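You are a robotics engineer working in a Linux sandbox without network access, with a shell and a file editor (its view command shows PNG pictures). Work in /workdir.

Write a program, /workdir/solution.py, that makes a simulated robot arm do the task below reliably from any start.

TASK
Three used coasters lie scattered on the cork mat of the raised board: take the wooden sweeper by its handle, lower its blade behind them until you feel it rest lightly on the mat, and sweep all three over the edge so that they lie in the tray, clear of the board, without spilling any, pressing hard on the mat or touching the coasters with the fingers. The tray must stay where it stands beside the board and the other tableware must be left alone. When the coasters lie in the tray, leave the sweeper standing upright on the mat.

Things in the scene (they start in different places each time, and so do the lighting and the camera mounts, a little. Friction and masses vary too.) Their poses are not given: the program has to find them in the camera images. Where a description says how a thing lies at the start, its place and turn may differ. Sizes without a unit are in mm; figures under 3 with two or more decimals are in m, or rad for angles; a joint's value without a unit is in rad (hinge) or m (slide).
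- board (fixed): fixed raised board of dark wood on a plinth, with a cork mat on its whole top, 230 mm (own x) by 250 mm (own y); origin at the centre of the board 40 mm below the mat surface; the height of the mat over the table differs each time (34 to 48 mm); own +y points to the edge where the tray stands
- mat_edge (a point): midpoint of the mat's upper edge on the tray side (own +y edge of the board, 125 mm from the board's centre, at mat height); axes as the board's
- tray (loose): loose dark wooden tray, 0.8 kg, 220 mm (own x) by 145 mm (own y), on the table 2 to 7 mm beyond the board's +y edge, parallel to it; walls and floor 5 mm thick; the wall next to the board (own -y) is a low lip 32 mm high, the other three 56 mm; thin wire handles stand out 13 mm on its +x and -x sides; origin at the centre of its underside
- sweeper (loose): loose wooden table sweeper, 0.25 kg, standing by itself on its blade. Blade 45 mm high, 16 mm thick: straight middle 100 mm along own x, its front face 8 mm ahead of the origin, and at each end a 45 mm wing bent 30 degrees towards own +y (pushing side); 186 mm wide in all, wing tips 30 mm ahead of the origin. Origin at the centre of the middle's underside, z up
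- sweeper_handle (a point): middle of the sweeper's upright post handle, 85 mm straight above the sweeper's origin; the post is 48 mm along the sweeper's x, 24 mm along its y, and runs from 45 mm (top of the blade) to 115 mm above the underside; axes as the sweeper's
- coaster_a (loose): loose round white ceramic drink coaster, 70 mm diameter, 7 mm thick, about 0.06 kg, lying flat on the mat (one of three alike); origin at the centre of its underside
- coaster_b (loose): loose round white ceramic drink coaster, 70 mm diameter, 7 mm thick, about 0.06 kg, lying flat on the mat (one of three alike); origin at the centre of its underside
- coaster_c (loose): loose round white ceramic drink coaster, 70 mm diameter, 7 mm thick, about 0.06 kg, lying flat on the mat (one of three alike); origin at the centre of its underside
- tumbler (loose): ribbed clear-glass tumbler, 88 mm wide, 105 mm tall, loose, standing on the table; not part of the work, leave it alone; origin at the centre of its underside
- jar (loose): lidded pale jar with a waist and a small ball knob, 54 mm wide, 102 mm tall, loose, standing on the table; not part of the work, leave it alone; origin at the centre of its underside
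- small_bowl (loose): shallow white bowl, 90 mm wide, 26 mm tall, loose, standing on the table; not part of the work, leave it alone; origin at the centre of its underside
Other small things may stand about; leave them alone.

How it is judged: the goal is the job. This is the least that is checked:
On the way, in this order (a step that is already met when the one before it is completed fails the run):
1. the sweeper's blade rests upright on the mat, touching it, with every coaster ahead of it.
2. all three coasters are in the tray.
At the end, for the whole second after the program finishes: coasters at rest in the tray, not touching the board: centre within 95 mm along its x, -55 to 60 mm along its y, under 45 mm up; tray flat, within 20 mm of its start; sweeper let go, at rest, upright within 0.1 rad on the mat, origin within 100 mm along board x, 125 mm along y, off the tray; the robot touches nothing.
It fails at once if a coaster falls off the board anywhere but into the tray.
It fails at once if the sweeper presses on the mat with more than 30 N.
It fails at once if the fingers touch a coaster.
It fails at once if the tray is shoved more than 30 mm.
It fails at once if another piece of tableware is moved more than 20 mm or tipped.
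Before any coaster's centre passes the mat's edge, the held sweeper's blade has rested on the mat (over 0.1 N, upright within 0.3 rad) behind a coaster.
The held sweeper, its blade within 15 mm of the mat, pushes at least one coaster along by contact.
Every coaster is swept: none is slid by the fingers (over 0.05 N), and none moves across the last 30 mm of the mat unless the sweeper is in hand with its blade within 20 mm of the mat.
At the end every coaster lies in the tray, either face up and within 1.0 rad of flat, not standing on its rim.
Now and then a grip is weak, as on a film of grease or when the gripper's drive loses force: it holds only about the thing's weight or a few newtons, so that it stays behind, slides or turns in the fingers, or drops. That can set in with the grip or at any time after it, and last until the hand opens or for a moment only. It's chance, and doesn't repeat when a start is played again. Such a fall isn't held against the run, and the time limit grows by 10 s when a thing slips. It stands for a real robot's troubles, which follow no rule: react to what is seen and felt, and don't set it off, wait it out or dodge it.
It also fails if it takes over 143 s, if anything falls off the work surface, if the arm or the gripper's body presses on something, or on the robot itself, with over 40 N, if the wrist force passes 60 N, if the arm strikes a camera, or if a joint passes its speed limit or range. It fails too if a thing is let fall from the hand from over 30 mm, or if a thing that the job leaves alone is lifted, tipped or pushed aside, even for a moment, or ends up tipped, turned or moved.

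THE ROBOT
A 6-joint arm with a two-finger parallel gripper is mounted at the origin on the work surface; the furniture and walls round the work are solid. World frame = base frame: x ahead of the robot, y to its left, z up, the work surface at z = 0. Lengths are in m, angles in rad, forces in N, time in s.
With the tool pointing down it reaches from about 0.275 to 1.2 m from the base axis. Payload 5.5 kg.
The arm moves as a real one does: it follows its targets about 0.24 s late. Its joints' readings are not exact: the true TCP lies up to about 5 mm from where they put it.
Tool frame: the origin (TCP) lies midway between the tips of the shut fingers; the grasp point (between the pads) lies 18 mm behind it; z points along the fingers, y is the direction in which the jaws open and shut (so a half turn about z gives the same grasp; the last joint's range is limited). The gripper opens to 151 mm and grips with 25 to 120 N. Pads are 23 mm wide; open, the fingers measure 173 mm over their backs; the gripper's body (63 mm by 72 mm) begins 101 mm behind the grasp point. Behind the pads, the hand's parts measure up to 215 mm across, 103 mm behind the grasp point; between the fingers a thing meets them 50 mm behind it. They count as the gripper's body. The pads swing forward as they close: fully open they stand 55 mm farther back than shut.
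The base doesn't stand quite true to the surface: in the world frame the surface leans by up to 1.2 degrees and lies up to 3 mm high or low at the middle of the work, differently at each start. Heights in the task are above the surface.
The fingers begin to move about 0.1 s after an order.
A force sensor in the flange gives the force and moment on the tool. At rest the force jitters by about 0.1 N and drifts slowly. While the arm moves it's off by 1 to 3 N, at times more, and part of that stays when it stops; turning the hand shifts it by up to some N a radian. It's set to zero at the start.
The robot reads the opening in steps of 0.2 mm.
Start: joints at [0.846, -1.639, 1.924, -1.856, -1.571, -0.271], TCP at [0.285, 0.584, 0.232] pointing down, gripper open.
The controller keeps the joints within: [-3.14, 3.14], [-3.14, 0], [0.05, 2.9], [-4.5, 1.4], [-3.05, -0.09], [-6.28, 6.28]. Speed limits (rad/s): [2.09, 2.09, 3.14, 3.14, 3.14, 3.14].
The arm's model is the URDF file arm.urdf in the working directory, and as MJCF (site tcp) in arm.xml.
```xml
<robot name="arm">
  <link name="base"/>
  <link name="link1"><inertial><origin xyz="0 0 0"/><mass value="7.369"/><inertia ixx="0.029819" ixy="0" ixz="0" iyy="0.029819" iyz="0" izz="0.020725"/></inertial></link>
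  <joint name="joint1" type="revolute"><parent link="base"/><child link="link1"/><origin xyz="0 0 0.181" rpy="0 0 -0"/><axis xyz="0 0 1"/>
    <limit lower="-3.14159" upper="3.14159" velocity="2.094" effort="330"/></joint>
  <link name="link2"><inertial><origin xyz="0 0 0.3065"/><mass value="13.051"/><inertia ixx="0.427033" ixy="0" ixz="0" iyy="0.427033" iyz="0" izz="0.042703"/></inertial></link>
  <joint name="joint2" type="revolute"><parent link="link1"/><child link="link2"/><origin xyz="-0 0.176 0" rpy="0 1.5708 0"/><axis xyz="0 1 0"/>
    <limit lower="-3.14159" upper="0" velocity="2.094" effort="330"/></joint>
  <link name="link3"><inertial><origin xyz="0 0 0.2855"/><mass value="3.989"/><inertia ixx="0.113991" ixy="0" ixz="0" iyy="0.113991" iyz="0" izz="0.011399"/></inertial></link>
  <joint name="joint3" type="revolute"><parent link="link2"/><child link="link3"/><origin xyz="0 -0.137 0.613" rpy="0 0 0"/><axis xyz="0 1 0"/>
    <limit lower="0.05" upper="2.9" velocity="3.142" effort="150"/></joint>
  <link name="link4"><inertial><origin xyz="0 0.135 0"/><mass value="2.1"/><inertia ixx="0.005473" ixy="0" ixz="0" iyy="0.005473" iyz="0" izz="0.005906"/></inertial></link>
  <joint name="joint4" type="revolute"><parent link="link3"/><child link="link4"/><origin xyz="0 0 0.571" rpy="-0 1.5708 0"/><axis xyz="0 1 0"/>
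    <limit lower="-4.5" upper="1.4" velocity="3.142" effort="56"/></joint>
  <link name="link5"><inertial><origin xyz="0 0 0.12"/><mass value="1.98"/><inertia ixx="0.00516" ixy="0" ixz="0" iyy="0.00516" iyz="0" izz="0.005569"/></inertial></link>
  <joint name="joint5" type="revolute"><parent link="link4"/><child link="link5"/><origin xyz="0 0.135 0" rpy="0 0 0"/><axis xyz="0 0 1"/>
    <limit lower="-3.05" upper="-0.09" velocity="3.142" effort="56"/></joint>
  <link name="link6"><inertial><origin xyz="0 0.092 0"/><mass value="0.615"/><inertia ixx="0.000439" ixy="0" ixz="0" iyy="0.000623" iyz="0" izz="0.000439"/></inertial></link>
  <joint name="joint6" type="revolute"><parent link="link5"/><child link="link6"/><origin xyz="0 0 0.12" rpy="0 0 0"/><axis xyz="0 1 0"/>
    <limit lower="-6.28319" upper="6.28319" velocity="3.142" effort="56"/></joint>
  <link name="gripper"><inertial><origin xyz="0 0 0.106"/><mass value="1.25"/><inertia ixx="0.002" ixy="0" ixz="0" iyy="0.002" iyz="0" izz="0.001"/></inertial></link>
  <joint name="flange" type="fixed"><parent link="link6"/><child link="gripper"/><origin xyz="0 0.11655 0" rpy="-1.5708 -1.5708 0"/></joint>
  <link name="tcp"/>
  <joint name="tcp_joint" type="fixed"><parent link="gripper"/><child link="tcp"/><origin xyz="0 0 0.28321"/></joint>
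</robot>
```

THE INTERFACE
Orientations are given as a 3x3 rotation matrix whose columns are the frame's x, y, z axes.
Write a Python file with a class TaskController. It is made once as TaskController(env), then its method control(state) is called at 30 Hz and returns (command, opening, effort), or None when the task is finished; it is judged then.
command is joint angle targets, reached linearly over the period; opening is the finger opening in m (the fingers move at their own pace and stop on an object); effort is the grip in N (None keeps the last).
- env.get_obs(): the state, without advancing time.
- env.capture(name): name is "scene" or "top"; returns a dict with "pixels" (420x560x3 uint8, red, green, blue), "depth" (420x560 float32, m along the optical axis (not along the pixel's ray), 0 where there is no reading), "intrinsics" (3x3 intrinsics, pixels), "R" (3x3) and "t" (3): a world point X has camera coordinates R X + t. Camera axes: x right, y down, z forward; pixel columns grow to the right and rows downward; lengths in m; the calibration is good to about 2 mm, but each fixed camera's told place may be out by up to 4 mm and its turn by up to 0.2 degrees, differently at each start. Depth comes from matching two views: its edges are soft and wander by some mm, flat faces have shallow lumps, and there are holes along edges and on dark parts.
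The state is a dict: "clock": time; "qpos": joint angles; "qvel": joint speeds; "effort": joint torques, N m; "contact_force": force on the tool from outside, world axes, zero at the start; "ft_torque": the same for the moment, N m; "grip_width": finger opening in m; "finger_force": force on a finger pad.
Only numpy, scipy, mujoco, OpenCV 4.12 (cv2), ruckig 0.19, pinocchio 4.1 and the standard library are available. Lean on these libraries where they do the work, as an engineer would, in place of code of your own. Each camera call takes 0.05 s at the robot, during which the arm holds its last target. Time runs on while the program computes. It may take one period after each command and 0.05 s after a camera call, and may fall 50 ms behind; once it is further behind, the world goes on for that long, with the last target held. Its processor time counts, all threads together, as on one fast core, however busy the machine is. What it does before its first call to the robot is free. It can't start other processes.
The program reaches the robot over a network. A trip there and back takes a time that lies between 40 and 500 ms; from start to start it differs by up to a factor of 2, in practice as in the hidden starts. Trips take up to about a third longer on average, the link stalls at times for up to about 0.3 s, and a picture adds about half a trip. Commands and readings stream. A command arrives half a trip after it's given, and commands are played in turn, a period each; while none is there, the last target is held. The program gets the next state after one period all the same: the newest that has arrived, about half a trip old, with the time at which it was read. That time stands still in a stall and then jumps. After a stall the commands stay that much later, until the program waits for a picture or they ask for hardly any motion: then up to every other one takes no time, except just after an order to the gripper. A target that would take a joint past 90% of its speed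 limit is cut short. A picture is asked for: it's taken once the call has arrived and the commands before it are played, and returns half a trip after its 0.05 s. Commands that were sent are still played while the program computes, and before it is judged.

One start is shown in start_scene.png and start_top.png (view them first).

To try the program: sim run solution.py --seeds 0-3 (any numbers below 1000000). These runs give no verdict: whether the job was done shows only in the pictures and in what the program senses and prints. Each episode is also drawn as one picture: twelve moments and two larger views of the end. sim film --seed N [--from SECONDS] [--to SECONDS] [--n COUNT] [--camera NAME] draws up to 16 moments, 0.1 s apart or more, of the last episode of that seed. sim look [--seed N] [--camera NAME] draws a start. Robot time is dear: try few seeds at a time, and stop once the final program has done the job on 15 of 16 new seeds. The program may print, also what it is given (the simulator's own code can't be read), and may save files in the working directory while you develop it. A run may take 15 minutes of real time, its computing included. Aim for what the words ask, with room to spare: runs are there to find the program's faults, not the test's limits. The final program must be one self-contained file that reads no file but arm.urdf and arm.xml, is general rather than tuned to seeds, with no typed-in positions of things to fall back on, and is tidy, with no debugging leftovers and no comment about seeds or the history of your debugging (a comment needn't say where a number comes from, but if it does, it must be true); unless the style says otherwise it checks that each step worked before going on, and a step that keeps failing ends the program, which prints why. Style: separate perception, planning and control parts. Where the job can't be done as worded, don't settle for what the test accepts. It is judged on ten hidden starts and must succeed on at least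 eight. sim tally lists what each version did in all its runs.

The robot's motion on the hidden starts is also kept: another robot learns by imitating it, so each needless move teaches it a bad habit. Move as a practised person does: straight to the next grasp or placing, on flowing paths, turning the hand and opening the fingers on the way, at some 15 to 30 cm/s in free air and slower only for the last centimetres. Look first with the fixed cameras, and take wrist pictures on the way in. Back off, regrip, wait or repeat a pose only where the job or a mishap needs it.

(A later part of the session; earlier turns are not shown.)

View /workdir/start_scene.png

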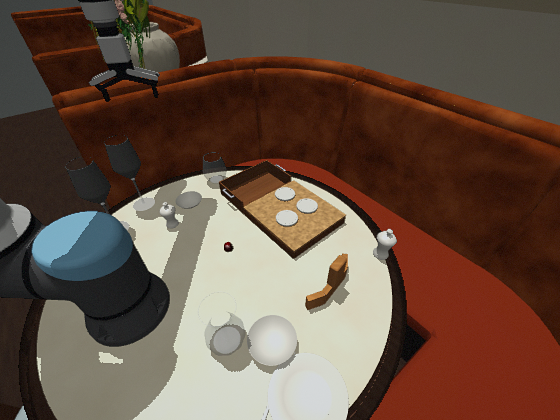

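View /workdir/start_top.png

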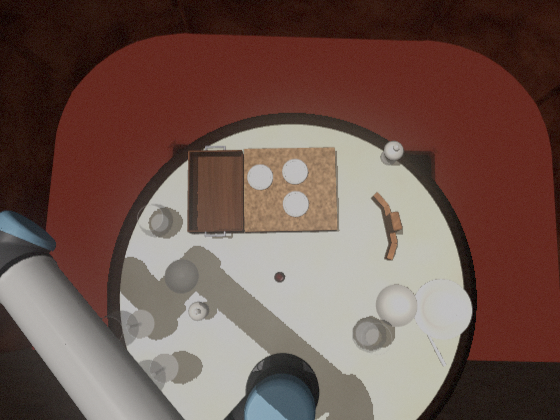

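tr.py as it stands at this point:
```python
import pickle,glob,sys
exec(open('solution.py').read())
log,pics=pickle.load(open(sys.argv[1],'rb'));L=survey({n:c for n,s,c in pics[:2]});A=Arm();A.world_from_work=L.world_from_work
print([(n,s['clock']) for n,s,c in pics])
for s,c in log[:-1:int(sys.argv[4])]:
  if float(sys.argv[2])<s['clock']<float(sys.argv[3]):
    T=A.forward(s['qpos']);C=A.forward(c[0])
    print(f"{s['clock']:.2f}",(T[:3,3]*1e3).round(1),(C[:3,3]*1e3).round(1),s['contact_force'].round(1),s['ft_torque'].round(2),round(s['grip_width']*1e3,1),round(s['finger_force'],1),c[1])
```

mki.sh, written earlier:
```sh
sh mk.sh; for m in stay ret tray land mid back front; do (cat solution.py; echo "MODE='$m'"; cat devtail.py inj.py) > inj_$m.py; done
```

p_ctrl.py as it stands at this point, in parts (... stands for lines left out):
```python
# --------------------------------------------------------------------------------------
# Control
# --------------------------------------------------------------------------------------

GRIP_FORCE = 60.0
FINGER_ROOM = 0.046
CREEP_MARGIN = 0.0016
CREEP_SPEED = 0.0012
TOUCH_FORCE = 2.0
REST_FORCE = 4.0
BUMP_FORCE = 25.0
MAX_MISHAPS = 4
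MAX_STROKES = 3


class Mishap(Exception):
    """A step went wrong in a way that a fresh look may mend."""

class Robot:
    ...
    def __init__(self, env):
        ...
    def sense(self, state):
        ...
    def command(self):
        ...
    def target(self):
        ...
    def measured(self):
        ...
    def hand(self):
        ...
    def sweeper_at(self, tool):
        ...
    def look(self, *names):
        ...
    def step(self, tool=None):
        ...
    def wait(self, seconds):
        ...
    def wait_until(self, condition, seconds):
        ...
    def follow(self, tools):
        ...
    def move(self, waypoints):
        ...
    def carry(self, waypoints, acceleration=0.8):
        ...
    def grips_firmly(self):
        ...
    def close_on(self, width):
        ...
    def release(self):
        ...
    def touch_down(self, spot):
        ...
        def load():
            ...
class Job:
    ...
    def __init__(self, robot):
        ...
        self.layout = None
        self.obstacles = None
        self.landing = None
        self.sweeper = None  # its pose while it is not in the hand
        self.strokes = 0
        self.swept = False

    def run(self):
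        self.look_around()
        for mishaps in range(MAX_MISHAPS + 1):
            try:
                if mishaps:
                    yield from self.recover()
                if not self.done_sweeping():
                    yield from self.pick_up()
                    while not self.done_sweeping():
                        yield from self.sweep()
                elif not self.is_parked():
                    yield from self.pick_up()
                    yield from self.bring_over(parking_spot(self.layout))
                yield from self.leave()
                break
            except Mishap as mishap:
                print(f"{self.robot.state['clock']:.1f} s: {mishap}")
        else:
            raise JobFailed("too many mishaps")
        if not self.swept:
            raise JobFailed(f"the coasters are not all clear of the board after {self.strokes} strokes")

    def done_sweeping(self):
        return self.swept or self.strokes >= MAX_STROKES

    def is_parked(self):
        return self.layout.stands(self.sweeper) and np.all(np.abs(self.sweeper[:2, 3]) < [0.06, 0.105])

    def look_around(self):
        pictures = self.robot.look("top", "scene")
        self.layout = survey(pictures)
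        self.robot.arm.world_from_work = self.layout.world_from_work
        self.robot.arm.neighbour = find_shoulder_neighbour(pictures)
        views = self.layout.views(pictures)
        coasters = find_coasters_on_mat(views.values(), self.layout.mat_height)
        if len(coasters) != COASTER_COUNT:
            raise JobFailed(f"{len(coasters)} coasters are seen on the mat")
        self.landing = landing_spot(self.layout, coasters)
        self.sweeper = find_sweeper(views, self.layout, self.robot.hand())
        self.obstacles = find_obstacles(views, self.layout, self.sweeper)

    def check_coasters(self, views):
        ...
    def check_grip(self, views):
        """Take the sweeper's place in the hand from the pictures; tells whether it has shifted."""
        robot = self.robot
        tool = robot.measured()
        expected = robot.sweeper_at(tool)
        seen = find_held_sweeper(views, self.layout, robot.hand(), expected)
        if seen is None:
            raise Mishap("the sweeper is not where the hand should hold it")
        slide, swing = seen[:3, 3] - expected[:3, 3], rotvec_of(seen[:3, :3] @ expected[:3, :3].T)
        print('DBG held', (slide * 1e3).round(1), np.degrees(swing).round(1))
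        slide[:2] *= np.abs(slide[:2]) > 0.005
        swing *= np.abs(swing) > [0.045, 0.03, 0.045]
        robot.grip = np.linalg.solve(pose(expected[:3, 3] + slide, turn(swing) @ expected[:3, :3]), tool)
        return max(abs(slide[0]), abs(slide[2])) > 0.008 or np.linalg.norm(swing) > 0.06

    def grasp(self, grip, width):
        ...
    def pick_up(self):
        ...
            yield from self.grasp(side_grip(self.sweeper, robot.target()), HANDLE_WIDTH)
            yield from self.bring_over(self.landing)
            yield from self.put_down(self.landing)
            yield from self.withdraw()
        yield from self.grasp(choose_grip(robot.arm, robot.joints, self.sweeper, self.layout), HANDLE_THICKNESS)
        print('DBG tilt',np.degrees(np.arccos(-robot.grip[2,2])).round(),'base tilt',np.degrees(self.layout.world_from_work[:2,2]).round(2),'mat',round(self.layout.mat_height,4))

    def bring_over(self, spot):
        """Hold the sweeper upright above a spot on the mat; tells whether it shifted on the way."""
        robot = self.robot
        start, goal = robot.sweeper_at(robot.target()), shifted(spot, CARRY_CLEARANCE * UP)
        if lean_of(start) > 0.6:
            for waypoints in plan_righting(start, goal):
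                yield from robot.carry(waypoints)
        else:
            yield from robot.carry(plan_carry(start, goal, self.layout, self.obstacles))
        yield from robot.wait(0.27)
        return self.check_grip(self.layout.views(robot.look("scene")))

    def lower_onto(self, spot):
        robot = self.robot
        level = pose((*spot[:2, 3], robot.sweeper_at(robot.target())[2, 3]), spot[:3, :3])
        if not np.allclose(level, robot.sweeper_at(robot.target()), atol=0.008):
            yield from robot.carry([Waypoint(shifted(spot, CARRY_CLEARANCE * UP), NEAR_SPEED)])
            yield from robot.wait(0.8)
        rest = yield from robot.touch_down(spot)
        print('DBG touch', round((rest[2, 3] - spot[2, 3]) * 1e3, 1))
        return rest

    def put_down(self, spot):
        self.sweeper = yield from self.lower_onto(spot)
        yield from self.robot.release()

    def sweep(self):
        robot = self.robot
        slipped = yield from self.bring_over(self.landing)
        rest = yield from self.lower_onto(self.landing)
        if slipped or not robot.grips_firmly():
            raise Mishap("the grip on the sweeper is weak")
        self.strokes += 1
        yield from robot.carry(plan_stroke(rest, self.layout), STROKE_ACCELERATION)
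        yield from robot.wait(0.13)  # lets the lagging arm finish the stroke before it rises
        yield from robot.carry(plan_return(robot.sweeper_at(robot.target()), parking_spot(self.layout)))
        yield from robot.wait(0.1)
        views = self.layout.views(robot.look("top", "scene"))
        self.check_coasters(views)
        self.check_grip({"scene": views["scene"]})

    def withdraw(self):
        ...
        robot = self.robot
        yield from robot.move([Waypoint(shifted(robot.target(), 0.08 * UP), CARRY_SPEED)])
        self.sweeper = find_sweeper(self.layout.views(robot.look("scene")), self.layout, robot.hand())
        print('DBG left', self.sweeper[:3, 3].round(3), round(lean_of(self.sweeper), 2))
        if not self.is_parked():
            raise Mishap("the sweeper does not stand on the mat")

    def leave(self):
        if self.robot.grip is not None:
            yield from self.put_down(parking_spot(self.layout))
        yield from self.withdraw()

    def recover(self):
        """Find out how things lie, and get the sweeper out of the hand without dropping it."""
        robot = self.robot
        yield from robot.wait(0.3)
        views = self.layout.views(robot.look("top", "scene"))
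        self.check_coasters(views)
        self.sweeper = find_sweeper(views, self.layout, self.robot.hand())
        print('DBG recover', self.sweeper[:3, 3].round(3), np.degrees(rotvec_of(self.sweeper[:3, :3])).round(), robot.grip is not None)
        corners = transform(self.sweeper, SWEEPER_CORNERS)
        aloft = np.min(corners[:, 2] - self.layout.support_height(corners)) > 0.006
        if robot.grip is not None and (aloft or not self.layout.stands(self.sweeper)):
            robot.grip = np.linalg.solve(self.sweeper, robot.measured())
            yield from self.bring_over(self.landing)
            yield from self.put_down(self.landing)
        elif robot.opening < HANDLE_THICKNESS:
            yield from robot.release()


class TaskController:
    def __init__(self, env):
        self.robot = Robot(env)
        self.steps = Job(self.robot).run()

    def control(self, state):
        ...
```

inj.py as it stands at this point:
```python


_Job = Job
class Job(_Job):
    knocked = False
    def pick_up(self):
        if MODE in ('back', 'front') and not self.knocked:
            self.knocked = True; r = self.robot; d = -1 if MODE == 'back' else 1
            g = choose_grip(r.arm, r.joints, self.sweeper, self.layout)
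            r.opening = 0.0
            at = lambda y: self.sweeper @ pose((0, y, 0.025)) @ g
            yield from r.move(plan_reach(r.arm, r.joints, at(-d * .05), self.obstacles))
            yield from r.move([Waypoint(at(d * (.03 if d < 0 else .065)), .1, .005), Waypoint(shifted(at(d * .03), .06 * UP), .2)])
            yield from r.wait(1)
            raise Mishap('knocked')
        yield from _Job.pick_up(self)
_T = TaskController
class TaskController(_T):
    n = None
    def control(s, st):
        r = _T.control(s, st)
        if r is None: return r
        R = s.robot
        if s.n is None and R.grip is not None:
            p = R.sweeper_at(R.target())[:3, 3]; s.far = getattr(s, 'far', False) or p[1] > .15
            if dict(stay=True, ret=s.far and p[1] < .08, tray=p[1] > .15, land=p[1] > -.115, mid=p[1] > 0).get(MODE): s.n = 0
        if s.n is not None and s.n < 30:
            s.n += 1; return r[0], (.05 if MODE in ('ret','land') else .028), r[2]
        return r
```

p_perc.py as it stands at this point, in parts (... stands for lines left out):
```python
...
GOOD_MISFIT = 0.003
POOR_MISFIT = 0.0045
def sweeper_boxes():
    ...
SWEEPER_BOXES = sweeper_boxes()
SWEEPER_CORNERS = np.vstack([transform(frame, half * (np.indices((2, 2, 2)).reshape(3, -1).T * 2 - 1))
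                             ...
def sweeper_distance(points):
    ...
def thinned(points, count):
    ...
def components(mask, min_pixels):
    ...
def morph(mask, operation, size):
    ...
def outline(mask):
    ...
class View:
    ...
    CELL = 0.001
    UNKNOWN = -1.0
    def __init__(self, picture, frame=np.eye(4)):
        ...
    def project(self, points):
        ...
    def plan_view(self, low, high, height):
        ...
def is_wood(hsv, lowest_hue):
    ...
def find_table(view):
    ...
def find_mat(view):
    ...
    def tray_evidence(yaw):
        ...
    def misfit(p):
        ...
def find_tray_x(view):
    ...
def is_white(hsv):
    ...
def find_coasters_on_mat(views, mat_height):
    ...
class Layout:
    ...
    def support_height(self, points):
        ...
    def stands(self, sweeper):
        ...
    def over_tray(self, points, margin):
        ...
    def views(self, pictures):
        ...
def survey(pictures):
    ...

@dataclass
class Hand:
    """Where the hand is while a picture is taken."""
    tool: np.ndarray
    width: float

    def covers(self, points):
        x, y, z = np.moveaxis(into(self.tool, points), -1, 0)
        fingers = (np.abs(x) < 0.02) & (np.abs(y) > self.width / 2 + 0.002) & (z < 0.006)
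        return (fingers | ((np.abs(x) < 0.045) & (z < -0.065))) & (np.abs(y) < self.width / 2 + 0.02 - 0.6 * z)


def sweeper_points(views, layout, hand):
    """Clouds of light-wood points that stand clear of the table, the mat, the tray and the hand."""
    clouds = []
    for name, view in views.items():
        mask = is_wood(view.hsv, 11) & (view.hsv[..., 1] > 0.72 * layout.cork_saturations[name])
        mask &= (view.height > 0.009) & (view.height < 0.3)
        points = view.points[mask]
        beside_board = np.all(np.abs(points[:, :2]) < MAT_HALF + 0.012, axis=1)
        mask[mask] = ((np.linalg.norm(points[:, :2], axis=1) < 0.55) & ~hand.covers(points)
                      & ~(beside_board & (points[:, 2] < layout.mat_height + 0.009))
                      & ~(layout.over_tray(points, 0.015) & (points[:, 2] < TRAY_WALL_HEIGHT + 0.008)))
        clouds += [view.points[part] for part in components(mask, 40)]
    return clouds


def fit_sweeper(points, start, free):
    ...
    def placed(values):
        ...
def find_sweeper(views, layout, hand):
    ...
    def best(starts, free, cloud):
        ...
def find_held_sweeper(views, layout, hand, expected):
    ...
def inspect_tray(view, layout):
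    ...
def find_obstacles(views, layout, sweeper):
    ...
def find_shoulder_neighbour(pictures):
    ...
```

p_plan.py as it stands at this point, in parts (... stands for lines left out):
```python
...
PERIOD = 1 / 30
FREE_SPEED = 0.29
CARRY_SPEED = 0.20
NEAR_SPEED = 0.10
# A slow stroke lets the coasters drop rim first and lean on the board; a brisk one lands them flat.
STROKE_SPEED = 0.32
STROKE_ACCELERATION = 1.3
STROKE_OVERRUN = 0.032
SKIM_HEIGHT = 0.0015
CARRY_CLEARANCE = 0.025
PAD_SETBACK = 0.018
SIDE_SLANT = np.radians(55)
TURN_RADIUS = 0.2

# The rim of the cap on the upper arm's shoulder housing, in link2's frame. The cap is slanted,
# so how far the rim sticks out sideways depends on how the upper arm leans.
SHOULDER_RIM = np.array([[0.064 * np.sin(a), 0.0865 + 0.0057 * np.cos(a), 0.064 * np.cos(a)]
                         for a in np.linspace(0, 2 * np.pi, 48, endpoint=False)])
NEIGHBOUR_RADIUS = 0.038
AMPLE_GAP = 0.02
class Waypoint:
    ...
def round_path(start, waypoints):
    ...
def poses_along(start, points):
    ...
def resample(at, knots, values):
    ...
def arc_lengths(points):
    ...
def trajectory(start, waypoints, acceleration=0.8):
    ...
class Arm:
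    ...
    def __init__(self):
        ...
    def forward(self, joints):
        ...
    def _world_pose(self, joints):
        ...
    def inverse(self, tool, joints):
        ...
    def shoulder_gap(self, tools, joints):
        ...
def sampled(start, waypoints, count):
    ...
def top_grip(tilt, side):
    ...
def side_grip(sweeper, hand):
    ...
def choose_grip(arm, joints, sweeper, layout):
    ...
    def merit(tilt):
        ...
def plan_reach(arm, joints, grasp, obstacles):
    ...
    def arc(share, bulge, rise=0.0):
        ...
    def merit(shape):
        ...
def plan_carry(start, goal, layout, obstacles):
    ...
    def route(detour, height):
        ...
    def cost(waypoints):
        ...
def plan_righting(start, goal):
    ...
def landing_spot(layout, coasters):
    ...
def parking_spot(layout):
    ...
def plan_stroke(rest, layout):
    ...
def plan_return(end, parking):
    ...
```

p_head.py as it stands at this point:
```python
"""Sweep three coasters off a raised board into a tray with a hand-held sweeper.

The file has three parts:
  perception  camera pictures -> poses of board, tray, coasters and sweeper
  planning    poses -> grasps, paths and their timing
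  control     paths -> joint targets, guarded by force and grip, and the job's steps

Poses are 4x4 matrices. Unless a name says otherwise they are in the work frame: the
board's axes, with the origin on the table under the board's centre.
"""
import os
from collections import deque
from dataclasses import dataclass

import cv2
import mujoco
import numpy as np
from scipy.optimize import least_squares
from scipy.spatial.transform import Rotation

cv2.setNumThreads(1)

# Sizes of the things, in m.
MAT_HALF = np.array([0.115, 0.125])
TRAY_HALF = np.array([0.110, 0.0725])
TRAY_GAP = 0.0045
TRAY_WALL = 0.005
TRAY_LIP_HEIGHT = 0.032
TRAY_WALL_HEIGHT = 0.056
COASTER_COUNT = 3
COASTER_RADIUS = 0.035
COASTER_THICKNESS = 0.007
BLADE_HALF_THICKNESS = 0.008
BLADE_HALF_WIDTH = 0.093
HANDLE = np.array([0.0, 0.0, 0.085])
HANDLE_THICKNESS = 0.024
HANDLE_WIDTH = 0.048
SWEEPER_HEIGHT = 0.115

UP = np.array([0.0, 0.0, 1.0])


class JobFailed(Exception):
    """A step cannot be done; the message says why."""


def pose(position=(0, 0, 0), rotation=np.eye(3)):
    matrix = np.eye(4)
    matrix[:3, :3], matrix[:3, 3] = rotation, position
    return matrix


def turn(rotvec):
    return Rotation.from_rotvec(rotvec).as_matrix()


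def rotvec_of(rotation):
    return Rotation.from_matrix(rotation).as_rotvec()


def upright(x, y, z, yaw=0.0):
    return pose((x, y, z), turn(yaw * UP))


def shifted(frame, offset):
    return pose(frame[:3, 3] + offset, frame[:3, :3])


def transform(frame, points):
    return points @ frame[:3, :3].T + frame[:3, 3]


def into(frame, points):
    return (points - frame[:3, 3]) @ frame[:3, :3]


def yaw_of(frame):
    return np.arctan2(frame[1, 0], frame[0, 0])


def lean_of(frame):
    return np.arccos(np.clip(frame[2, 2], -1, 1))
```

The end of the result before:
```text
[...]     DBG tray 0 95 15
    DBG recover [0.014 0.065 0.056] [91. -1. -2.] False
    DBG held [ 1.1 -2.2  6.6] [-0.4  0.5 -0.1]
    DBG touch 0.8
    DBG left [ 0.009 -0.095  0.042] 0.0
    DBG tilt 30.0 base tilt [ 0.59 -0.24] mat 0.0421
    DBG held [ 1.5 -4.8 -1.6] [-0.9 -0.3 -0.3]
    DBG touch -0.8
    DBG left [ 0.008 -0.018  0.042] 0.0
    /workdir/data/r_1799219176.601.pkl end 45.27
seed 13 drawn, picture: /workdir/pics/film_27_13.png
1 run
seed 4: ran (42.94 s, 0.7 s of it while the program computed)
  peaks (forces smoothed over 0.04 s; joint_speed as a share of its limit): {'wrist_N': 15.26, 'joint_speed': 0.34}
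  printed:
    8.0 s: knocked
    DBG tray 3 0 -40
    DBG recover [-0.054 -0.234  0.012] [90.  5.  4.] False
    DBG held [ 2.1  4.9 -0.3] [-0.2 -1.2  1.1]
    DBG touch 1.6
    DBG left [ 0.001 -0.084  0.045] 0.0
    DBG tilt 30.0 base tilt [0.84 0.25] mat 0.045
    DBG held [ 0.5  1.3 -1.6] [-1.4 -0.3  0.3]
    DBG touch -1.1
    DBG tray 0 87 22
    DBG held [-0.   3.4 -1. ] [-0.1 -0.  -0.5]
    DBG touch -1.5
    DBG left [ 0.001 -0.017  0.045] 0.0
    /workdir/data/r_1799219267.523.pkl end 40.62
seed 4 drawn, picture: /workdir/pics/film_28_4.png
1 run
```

```bash
cd /workdir; sim film --seed 13 --from 15 --to 42 --n 16; python3 tr.py data/r_1799219176.601.pkl 21 34 6; python3 tr.py data/r_1799219070.950.pkl 6.5 11 4
```

```text
picture: /workdir/pics/part_0_13.png
[('top', 0.4917), ('scene', 1.25), ('scene', 9.9167), ('top', 16.9333), ('scene', 17.675), ('top', 19.9333), ('scene', 20.6667), ('scene', 31.1083), ('scene', 35.3417), ('scene', 40.5333), ('scene', 46.05)]
21.07 [ -3.3   1.8 172.1] [ -3.3   1.8 172.1] [ 5.7  4.2 -1.9] [ 1.15 -1.65 -0.16] 0.0 0.0 0.07
21.27 [ -3.3   1.8 172.1] [ -3.3   1.8 172.1] [ 5.2  4.  -2. ] [ 1.15 -1.66 -0.15] 0.0 0.0 0.07
21.44 [ -3.3   1.8 172.1] [ -3.3   1.8 172.1] [ 5.5  3.7 -1.9] [ 1.15 -1.66 -0.16] 0.0 0.0 0.07
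21.51 [ -3.3   1.8 172.1] [ -3.3   1.8 172.1] [ 5.6  3.9 -1.9] [ 1.16 -1.66 -0.16] 1.6 0.0 0.07
21.88 [ -3.3   1.8 172.1] [ -3.3   1.8 176.6] [ 5.4  3.8 -1.7] [ 1.15 -1.65 -0.16] 59.6 0.0 0.094
22.07 [ -3.3   1.8 172.1] [ -2.7   1.2 197. ] [ 5.3  3.6 -1.6] [ 1.15 -1.65 -0.16] 69.9 0.0 0.094
22.27 [ -3.3   1.8 172.1] [ -1.   -0.8 195.7] [ 5.7  4.  -1.9] [ 1.16 -1.65 -0.16] 69.9 0.0 0.094
22.48 [ -3.4   1.8 174.5] [  0.9  -3.  190.2] [ 5.8  4.5 -1.6] [ 1.2  -1.72 -0.16] 92.3 0.0 0.094
22.66 [ -3.    1.6 184.9] [  2.8  -5.2 184.6] [ 5.9  4.5 -2.7] [ 1.17 -1.7  -0.15] 94.1 0.0 0.094
22.82 [ -2.3   0.8 193. ] [  4.8  -7.4 179.1] [ 5.8  5.7 -2.1] [ 1.13 -1.5  -0.17] 94.1 0.0 0.094
23.07 [ -1.4  -1.2 192.4] [  6.7  -9.6 173.5] [ 4.3  5.6 -1.8] [ 0.97 -1.03 -0.13] 94.1 0.0 0.094
23.28 [ -0.5  -3.4 187.1] [  8.7 -11.8 168. ] [ 2.   3.5 -0.1] [ 0.62 -0.56 -0.08] 94.1 0.0 0.094
23.47 [  0.6  -5.3 181.9] [ 10.1 -13.4 155.8] [ 0.8  0.8 -0.5] [ 0.03 -0.16 -0.03] 94.1 0.0 0.094
23.68 [  2.8  -6.8 178.2] [ 10.8 -14.2 124.1] [0.8 1.5 0.3] [-0.08 -0.06 -0.01] 94.1 0.0 0.094
23.71 [  2.9  -7.  177.3] [ 10.8 -14.2  87.5] [1.5 1.2 0.8] [-0.15 -0.02 -0.  ] 94.1 0.0 0.094
24.05 [  5.5  -9.8 167.2] [ 10.8 -14.2  63.4] [ 0.6 -1.6 -0.8] [-1.11  0.13  0.06] 94.1 0.0 0.094
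24.27 [  8.6 -12.4 156.8] [ 10.8 -14.2  52. ] [ 0.2 -2.4 -0.2] [-1.58  0.08  0.04] 94.1 0.0 0.094
24.48 [ 10.6 -14.1 132.3] [ 10.8 -14.2  51.9] [ 0.2 -4.5 -0.4] [-1.84  0.03  0.04] 94.1 0.0 0.094
24.68 [ 11.2 -14.6  99.9] [ 10.8 -14.2  51.9] [ 0.4 -3.8 -1.5] [-1.92  0.03  0.03] 94.1 0.0 0.0
24.84 [ 11.1 -14.5  77.9] [ 10.8 -14.2  51.9] [ 0.  -3.  -0.3] [-1.93  0.01  0.04] 94.1 0.0 0.0
25.06 [ 10.8 -14.2  59. ] [ 10.8 -14.2  51.9] [ 0.6 -3.  -1.3] [-1.94  0.03  0.04] 94.1 0.0 0.0
25.27 [ 10.8 -14.2  53.4] [ 10.8 -14.2  51.9] [ 0.7 -3.5 -0.5] [-1.92  0.01  0.05] 78.4 0.0 0.0
25.46 [ 10.8 -14.2  52.2] [ 10.8 -14.2  51.9] [ 8.6 -2.7  1.5] [-1.47 -1.23 -0.81] 47.7 7.2 0.0
25.68 [ 11.2 -14.4  52.5] [ 10.8 -14.2  63.3] [-5.1 -5.1 18.5] [1.87 1.68 1.31] 45.2 60.5 0.0
25.83 [ 11.2 -14.4  52.5] [ 10.8 -14.2 100.2] [-5.7 -4.5 19.1] [2.08 1.81 1.41] 45.2 60.6 0.0
26.06 [ 11.2 -14.4  52.5] [ 10.6 -21.9 135.8] [-5.3 -4.4 18.3] [1.91 1.72 1.34] 45.2 60.6 0.0
26.27 [ 10.6 -14.1  56.3] [  9.8 -57.4 143.2] [ 0.8 -3.5 -5. ] [-2.62  0.07  0.06] 45.0 62.1 0.0
26.46 [ 10.8 -14.2  76. ] [  8.8 -97.3 143.2] [ 0.5 -3.2 -4. ] [-2.57  0.05  0.05] 45.0 62.0 0.0
26.67 [ 11.1 -17.1 110.7] [   7.8 -137.2  143.2] [ 1.1 -2.3 -3.7] [-2.23  0.03  0.04] 45.0 62.0 0.0
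26.87 [ 10.8 -36.2 133.8] [   7.1 -168.6  143.2] [ 0.7 -2.2 -2.9] [-2.26  0.03  0.05] 45.0 62.0 0.0
27.07 [ 10.  -71.5 141.1] [   6.9 -173.6  143.3] [ 0.1 -2.1 -2.2] [-2.43  0.02  0.05] 45.0 62.1 0.0
27.28 [   9.1 -109.3  142.8] [   7.  -173.7  149.6] [ 1.7 -4.5 -3.5] [-2.72 -0.01  0.06] 45.0 62.1 0.0
27.46 [   8.2 -131.2  143. ] [   7.1 -172.4  161.4] [ 0.8 -2.2 -2.4] [-2.43 -0.02  0.06] 45.0 62.1 0.0
27.67 [   7.6 -158.1  143.2] [   7.1 -169.4  173. ] [ 0.7 -4.3 -3.8] [-2.65 -0.03  0.05] 45.0 62.1 0.0
27.86 [   7.1 -169.5  143.6] [   7.1 -164.7  183.9] [ 0.5 -4.3 -4.2] [-2.65 -0.04  0.04] 45.0 62.1 0.0
28.07 [   6.6 -172.5  149.1] [   7.2 -158.4  194.1] [ 1.2 -3.  -4.5] [-2.33 -0.06  0.06] 45.0 62.1 0.0
28.27 [   6.4 -171.7  158.8] [   7.2 -150.7  203.2] [ 0.3 -3.6 -3. ] [-1.76 -0.07  0.04] 45.0 62.1 0.0
28.46 [   6.3 -169.1  169.1] [   7.2 -141.7  211. ] [ 0.4 -2.5 -2.4] [-1.19 -0.08  0.01] 45.0 62.1 0.0
28.66 [   6.2 -164.8  179.8] [   7.2 -131.6  217.5] [ 1.7 -1.9 -2.4] [-0.56 -0.09  0.04] 45.0 62.1 0.0
28.88 [   6.1 -158.4  190.6] [   7.1 -120.6  222.3] [ 0.6 -1.2 -2.3] [ 0.11 -0.1   0.01] 45.0 62.1 0.0
29.07 [   5.9 -151.1  199.5] [   7.1 -109.2  224.8] [ 0.3 -0.2 -2.1] [ 0.72 -0.1   0.02] 45.0 62.1 0.0
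29.26 [   5.8 -143.3  206.8] [  7.  -99.9 214.2] [ 0.8 -0.1 -2.9] [ 1.29 -0.11  0.01] 45.0 62.1 0.0
29.44 [   5.6 -134.6  212.8] [  7.  -96.9 193.3] [ 0.5  1.  -2.7] [ 1.78 -0.11  0.  ] 45.0 62.1 0.0
29.68 [   5.1 -122.6  218.7] [  7.  -96.7 173.1] [ 0.1  1.1 -2.7] [ 2.39 -0.1  -0.02] 45.0 62.2 0.0
29.83 [   4.9 -113.9  220.5] [  7.  -96.7 153.3] [ 0.6  1.9 -2.4] [ 2.74 -0.11 -0.03] 45.0 62.2 0.0
30.07 [   5.8 -102.7  211. ] [  7.  -96.7 146.8] [ 0.4  3.  -3.8] [ 3.21 -0.12 -0.03] 45.0 62.2 0.0
30.26 [  6.7 -98.5 195.4] [  7.  -96.7 146.8] [ 1.1  3.4 -3.4] [ 3.33 -0.11 -0.02] 45.0 62.2 0.0
31.24 [  6.8 -96.7 146.7] [  7.  -96.7 139.7] [ 0.9  3.2 -3. ] [ 3.31 -0.08 -0.03] 45.0 62.2 0.0
31.45 [  6.8 -96.7 146.6] [  7.  -96.7 120.5] [ 0.9  2.8 -2.9] [ 3.32 -0.09 -0.02] 45.0 62.2 0.0
31.61 [  6.8 -96.7 146.6] [  7.  -96.7 116.8] [ 0.7  2.7 -2.9] [ 3.32 -0.09 -0.03] 45.0 62.2 0.0
31.85 [  7.  -96.7 143.3] [  7.  -96.7 116.6] [ 0.6  2.6 -2.3] [ 3.2  -0.08 -0.03] 45.0 62.2 0.0
32.04 [  7.  -96.7 130.7] [  7.  -96.7 116.3] [ 1.5  2.7 -3.6] [ 3.35 -0.09 -0.03] 45.0 62.2 0.0
32.21 [  6.8 -96.7 121.5] [  7.  -96.7 116.1] [ 0.5  2.8 -3.4] [ 3.39 -0.09 -0.03] 45.0 62.2 0.0
32.44 [  6.8 -96.7 117.3] [  7.  -96.7 115.8] [ 1.1  3.3 -3. ] [ 3.31 -0.08 -0.03] 45.0 62.2 0.0
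32.62 [  6.8 -96.7 116.5] [  7.  -96.7 115.6] [ 1.2  3.3 -3.1] [ 3.31 -0.08 -0.02] 45.0 62.2 0.0
32.83 [  6.9 -96.7 116.1] [  7.  -96.7 115.4] [ 1.3  3.  -2.1] [ 3.01 -0.07 -0.1 ] 45.0 62.2 0.0
33.02 [  6.9 -96.7 116. ] [  7.  -96.7 116. ] [ 0.5  3.3 -0.3] [ 2.57 -0.05 -0.22] 45.0 62.2 0.0
33.22 [  7.  -96.8 115.9] [  7.  -96.7 116. ] [0.3 3.1 1. ] [ 2.05  0.02 -0.39] 45.0 62.2 0.091024
33.45 [  7.1 -96.8 115.8] [  7.  -96.7 116. ] [-0.9  2.7  3.9] [ 1.24  0.22 -0.64] 45.0 62.3 0.091024
33.64 [  7.1 -96.8 115.9] [  7.  -96.7 116. ] [ 0.8  3.  -0. ] [ 2.35 -0.22 -0.02] 45.0 62.2 0.091024
33.83 [  7.  -96.7 115.9] [  7.  -96.7 116.9] [ 0.8  3.4 -0.4] [ 2.56 -0.06 -0.03] 52.9 0.0 0.091024
[('top', 0.5417), ('scene', 1.3333), ('scene', 9.6417), ('top', 10.7917), ('scene', 11.6), ('scene', 17.6333), ('top', 25.1667), ('scene', 26.0167), ('scene', 32.525)]
6.59 [ -86.2 -200.3   87.6] [ -86.8 -200.6   69.4] [0.9 2.  0.9] [ 0.15 -1.64  0.02] 69.9 0.0 0.0
6.73 [ -86.7 -200.4   76.8] [ -86.8 -200.6   69.4] [ 1.5  2.1 -0.1] [ 0.17 -1.64  0.01] 69.9 0.0 0.0
6.87 [ -86.8 -200.5   72.2] [ -86.8 -200.6   69.4] [0.8 1.9 0.5] [ 0.16 -1.61  0.03] 69.9 0.0 0.0
7.00 [ -86.8 -200.5   70.4] [ -86.8 -200.6   69.4] [1.3 2.1 0.7] [ 0.17 -1.6   0.02] 54.4 0.0 0.0
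7.13 [ -86.8 -200.6   69.8] [ -86.8 -200.6   69.4] [0.4 1.8 1.2] [ 0.17 -1.6   0.03] 32.9 0.0 0.0
7.27 [ -86.5 -200.8   69.9] [ -86.8 -200.6   71.8] [ 0.5  2.8 10.4] [ 0.62  0.28 -0.08] 22.4 59.7 0.0
7.40 [ -86.5 -200.8   69.9] [ -86.8 -200.6   85.7] [-0.   3.4 11.9] [ 0.76  0.61 -0.16] 22.4 59.7 0.0
7.53 [ -86.5 -200.8   69.9] [ -86.5 -200.2  110.7] [ 0.3  3.1 12.5] [ 0.79  0.72 -0.18] 22.4 59.8 0.0
7.66 [ -86.5 -200.8   69.9] [ -79.4 -191.3  127.4] [-0.3  2.9 12.7] [ 0.81  0.76 -0.19] 22.4 59.8 0.0
7.80 [ -86.5 -200.8   69.9] [ -64.1 -172.4  129.3] [-0.   3.1 11.9] [ 0.78  0.63 -0.18] 22.4 59.8 0.0
7.92 [ -86.8 -200.6   70.3] [ -47.8 -152.   129.3] [0.5 1.9 0.8] [ 0.17 -1.63  0.02] 28.0 0.0 0.0
8.06 [ -86.9 -200.5   75.6] [ -31.5 -131.7  129.3] [ 0.9  1.2 -0.4] [ 0.17 -1.67  0.03] 28.0 0.0 0.0
8.19 [ -86.7 -200.4   89.9] [ -15.5 -111.8  129.3] [ 0.5  1.1 -0.5] [ 0.14 -1.6   0.04] 28.0 0.0 0.0
8.32 [ -84.1 -198.   107.1] [ -5.4 -99.2 129.3] [-0.  -0.2  0.9] [-0.08 -1.44  0.15] 28.0 0.2 0.0
8.47 [ -74.2 -186.   121.3] [ -3.1 -96.4 129.3] [0.8 1.  0.4] [ 0.09 -1.47  0.04] 28.0 0.0 0.0
8.60 [ -62.1 -170.9  126. ] [ -3.1 -96.4 129.3] [0.1 0.  0.6] [ 0.07 -1.52  0.04] 28.0 0.0 0.0
8.72 [ -49.  -154.7  127.9] [ -3.1 -96.4 129.3] [-0.1  1.4  0.6] [ 0.03 -1.56  0.03] 28.0 0.0 0.0
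9.75 [ -3.1 -96.4 129.3] [ -3.1 -96.4 129.3] [-0.   1.7  1.2] [-0.11 -1.58  0.03] 0.0 0.0 0.0
9.86 [ -3.1 -96.4 129.3] [ -3.1 -96.4 129.3] [-0.2  1.9  1.1] [-0.1  -1.58  0.03] 0.0 0.0 0.0
```

View /workdir/pics/part_0_13.png

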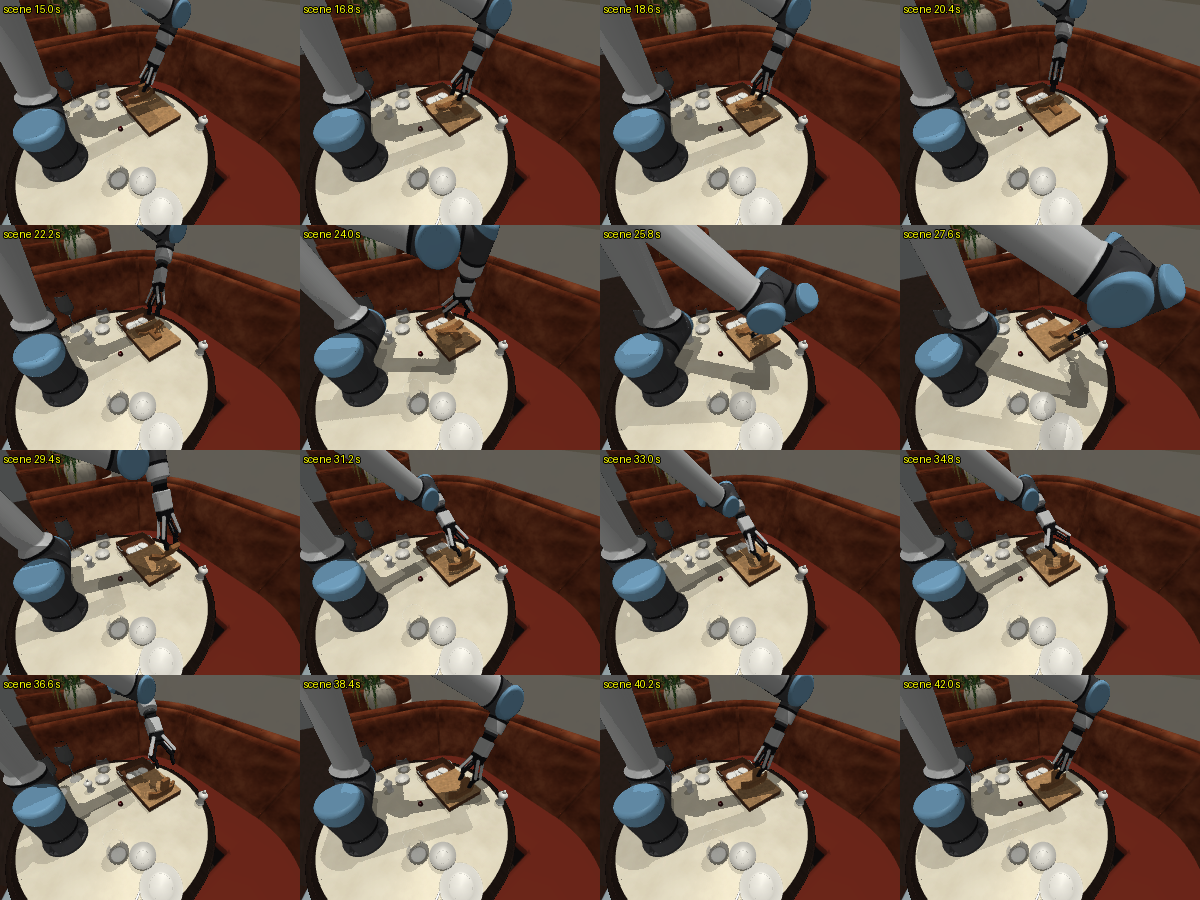

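```bash
cd /workdir; python3 - <<'E'
s=open('p_ctrl.py').read()
s=s.replace("GRIP_FORCE = 60.0","GRIP_FORCE = 45.0")
a=s.index("    def run(self):");b=s.index("    def done_sweeping")
s=s[:a]+'''    def run(self):
        self.look_around()
        for mishaps in range(MAX_MISHAPS + 1):
            try:
                if mishaps:
                    yield from self.recover()
                yield from self.work()
                break
            except Mishap as mishap:
                print(f"{self.robot.state['clock']:.1f} s: {mishap}")
        else:
            raise JobFailed("too many mishaps")
        if not self.swept:
            raise JobFailed(f"the coasters are not all clear of the board after {self.strokes} strokes")

    def work(self):
        """Do what is left of the job, starting with an empty hand."""
        robot = self.robot
        if lean_of(self.sweeper) > FALLEN_LEAN:
            yield from self.stand_up()
            if self.done_sweeping():
                return
        if not (self.done_sweeping() and self.is_parked()):
            yield from self.grasp(choose_grip(robot.arm, robot.joints, self.sweeper, self.layout), HANDLE_THICKNESS)
            print('DBG tilt',np.degrees(np.arccos(-robot.grip[2,2])).round(),'base tilt',np.degrees(self.layout.world_from_work[:2,2]).round(2),'mat',round(self.layout.mat_height,4))
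            if self.done_sweeping():
                yield from self.bring_over(self.next_spot())
            while not self.done_sweeping():
                yield from self.sweep()
            yield from self.put_down(self.next_spot())
        yield from self.withdraw()

    def next_spot(self):
        return parking_spot(self.layout) if self.done_sweeping() else self.landing

'''+s[b:]
a=s.index("    def pick_up(self):");b=s.index("    def bring_over")
s=s[:a]+'''    def stand_up(self):
        yield from self.grasp(side_grip(self.sweeper, self.robot.target()), HANDLE_WIDTH)
        yield from self.bring_over(self.next_spot())
        yield from self.put_down(self.next_spot())
        yield from self.withdraw()

'''+s[b:]
s=s.replace("lean_of(start) > 0.6","lean_of(start) > FALLEN_LEAN").replace("MAX_MISHAPS = 4","FALLEN_LEAN = 0.6\nMAX_MISHAPS = 5")
a=s.index("    def lower_onto");b=s.index("    def sweep(")
s=s[:a]+'''    def put_down(self, spot):
        self.sweeper = yield from self.robot.touch_down(spot)
        print('DBG touch', round((self.sweeper[2, 3] - spot[2, 3]) * 1e3, 1))
        yield from self.robot.release()

'''+s[b:]
s=s.replace("rest = yield from self.lower_onto(self.landing)","rest = yield from robot.touch_down(self.landing)\n        print('DBG touch', round((rest[2, 3] - self.landing[2, 3]) * 1e3, 1))")
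a=s.index("    def leave(");b=s.index("class TaskController")
s=s[:a]+'''    def recover(self):
        """Find out how things lie, and get the sweeper out of the hand without dropping it."""
        robot = self.robot
        grip, robot.grip = robot.grip, None
        yield from robot.wait(0.3)
        views = self.layout.views(robot.look("top", "scene"))
        self.check_coasters(views)
        self.sweeper = find_sweeper(views, self.layout, robot.hand())
        print('DBG recover', self.sweeper[:3, 3].round(3), np.degrees(rotvec_of(self.sweeper[:3, :3])).round(), grip is not None)
        if grip is not None and robot.hand().holds(self.sweeper) and not self.layout.stands(self.sweeper):
            robot.grip = np.linalg.solve(self.sweeper, robot.measured())
            yield from self.bring_over(self.next_spot())
            yield from self.put_down(self.next_spot())
        elif robot.opening < HANDLE_THICKNESS:
            yield from robot.release()


'''+s[b:]
s=s.replace("        if seen is None:\n","        if seen is None or not robot.hand().holds(seen):\n")
open('p_ctrl.py','w').write(s)
s=open('p_perc.py').read()
s=s.replace('''    def covers(self''','''    def holds(self, sweeper):
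        """Whether the handle of a sweeper in this pose lies squarely between the pads."""
        pads = into(sweeper, self.tool[:3, 3] - PAD_SETBACK * self.tool[:3, 2])
        jaws = np.abs(self.tool[:3, 1] @ sweeper[:3, :3])
        return self.width > HANDLE_THICKNESS / 2 and sweeper_distance(pads[None])[0] < 0.02 and jaws[:2].max() > 0.95

    def covers(self''')
s=s.replace('''                      & ~(layout.over_tray(points, 0.015) & (points[:, 2] < TRAY_WALL_HEIGHT + 0.008)))''','''                      & (points[:, 2] > tray_top))''')
s=s.replace('''        mask[mask] = (''','''        tray_top = np.select([layout.over_tray(points, -0.022), layout.over_tray(points, 0.015)],
                             [TRAY_WALL + 0.017, TRAY_WALL_HEIGHT + 0.008])
        mask[mask] = (''')
open('p_perc.py','w').write(s)
s=open('p_plan.py').read();s=s.replace("PAD_SETBACK = 0.018\n","");open('p_plan.py','w').write(s)
s=open('p_head.py').read();s=s.replace("SWEEPER_HEIGHT = 0.115\n","SWEEPER_HEIGHT = 0.115\nPAD_SETBACK = 0.018  # from the fingertips back to the grasp point\n").replace("import os\n","").replace("BLADE_HALF_WIDTH = 0.093\n","");open('p_head.py','w').write(s)
s=open('inj.py').read().replace("def pick_up(self)","def work(self)").replace("_Job.pick_up","_Job.work").replace("s.n < 30","s.n < 18");open('inj.py','w').write(s)
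E
sh mki.sh; python3 - <<'E'
import pickle,glob,numpy as np,cv2
r=[]
for f in sorted(glob.glob('/workdir/data/r_*'))[5:13]:
    log,p=pickle.load(open(f,'rb'));r.append(np.hstack([p[0][2]['pixels'][90:300,130:480,::-1],p[1][2]['pixels'][130:340,130:480,::-1]]))
cv2.imwrite('/workdir/pics/m.png',cv2.resize(np.hstack([np.vstack(r[:4]),np.vstack(r[4:])]),None,fx=1.4,fy=1.4))
E
(sim run inj_tray.py --seeds 15; sim run inj_front.py --seeds 16; sim run inj_mid.py --seeds 14) | grep -v "^1 run"
```

View /workdir/pics/m.png

```text
seed 15: stopped at 31.64 s: the arm or the gripper's body pressed on something with over 40 N (arm upper on glass_b_c6) (31.64 s, 0.92 s of it while the program computed)
  peaks (forces smoothed over 0.04 s; joint_speed as a share of its limit): {'wrist_N': 18.43, 'joint_speed': 0.37}
  printed:
    DBG tilt 30.0 base tilt [-0.15 -0.97] mat 0.0442
    DBG held [ 0.9 -0.9 -1.7] [-0.7 -0.4  0.9]
    DBG touch -1.0
    DBG tray 0 102 22
    17.2 s: the sweeper is not where the hand should hold it
    DBG tray 0 101 22
    DBG recover [0.001 0.035 0.048] [29. -0.  2.] True
    22.7 s: the fingers have no firm hold of the handle
    DBG tray 0 102 22
    DBG recover [0.001 0.018 0.057] [91.  0.  3.] False
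seed 15 drawn, picture: /workdir/pics/film_29_15.png
seed 16: ran (12.58 s, 0.28 s of it while the program computed)
  peaks (forces smoothed over 0.04 s; joint_speed as a share of its limit): {'wrist_N': 1.41, 'joint_speed': 0.25}
  printed:
    9.0 s: knocked
    Traceback (most recent call last):
      File "/workdir/inj_front.py", line 1046, in control
        try: r=_Base.control(s, st)
               ~~~~~~~~~~~~~^^^^^^^
      File "/workdir/inj_front.py", line 1025, in control
        next(self.steps)
        ~~~~^^^^^^^^^^^^
      File "/workdir/inj_front.py", line 869, in run
        yield from self.recover()
      File "/workdir/inj_front.py", line 1006, in recover
        self.check_coasters(views)
        ~~~~~~~~~~~~~~~~~~~^^^^^^^
      File "/workdir/inj_front.py", line 922, in check_coasters
        print('DBG tray', len(coasters), round(area * 1e4), round(gap * 1e3))
                                                            ~~~~~^^^^^^^^^^^
    OverflowError: cannot convert float infinity to integer
    
    /workdir/data/r_1799219447.280.pkl end 9.34
seed 16 drawn, picture: /workdir/pics/film_30_16.png
seed 14: ran (23.55 s, 0.35 s of it while the program computed)
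  peaks (forces smoothed over 0.04 s; joint_speed as a share of its limit): {'wrist_N': 8.34, 'joint_speed': 0.23}
  printed:
    DBG tilt 30.0 base tilt [-0.54  0.45] mat 0.0441
    DBG held [-2.7  3.4 -2. ] [-0.6  0.3 -0.5]
    DBG touch -0.8
    DBG tray 0 100 22
    DBG held [-0.2  5.8 -3.1] [ 0.9 -0.1 -0.5]
    DBG touch -0.4
    DBG left [-0.    -0.021  0.044] 0.0
    /workdir/data/r_1799219498.279.pkl end 21.32
seed 14 drawn, picture: /workdir/pics/film_31_14.png
```

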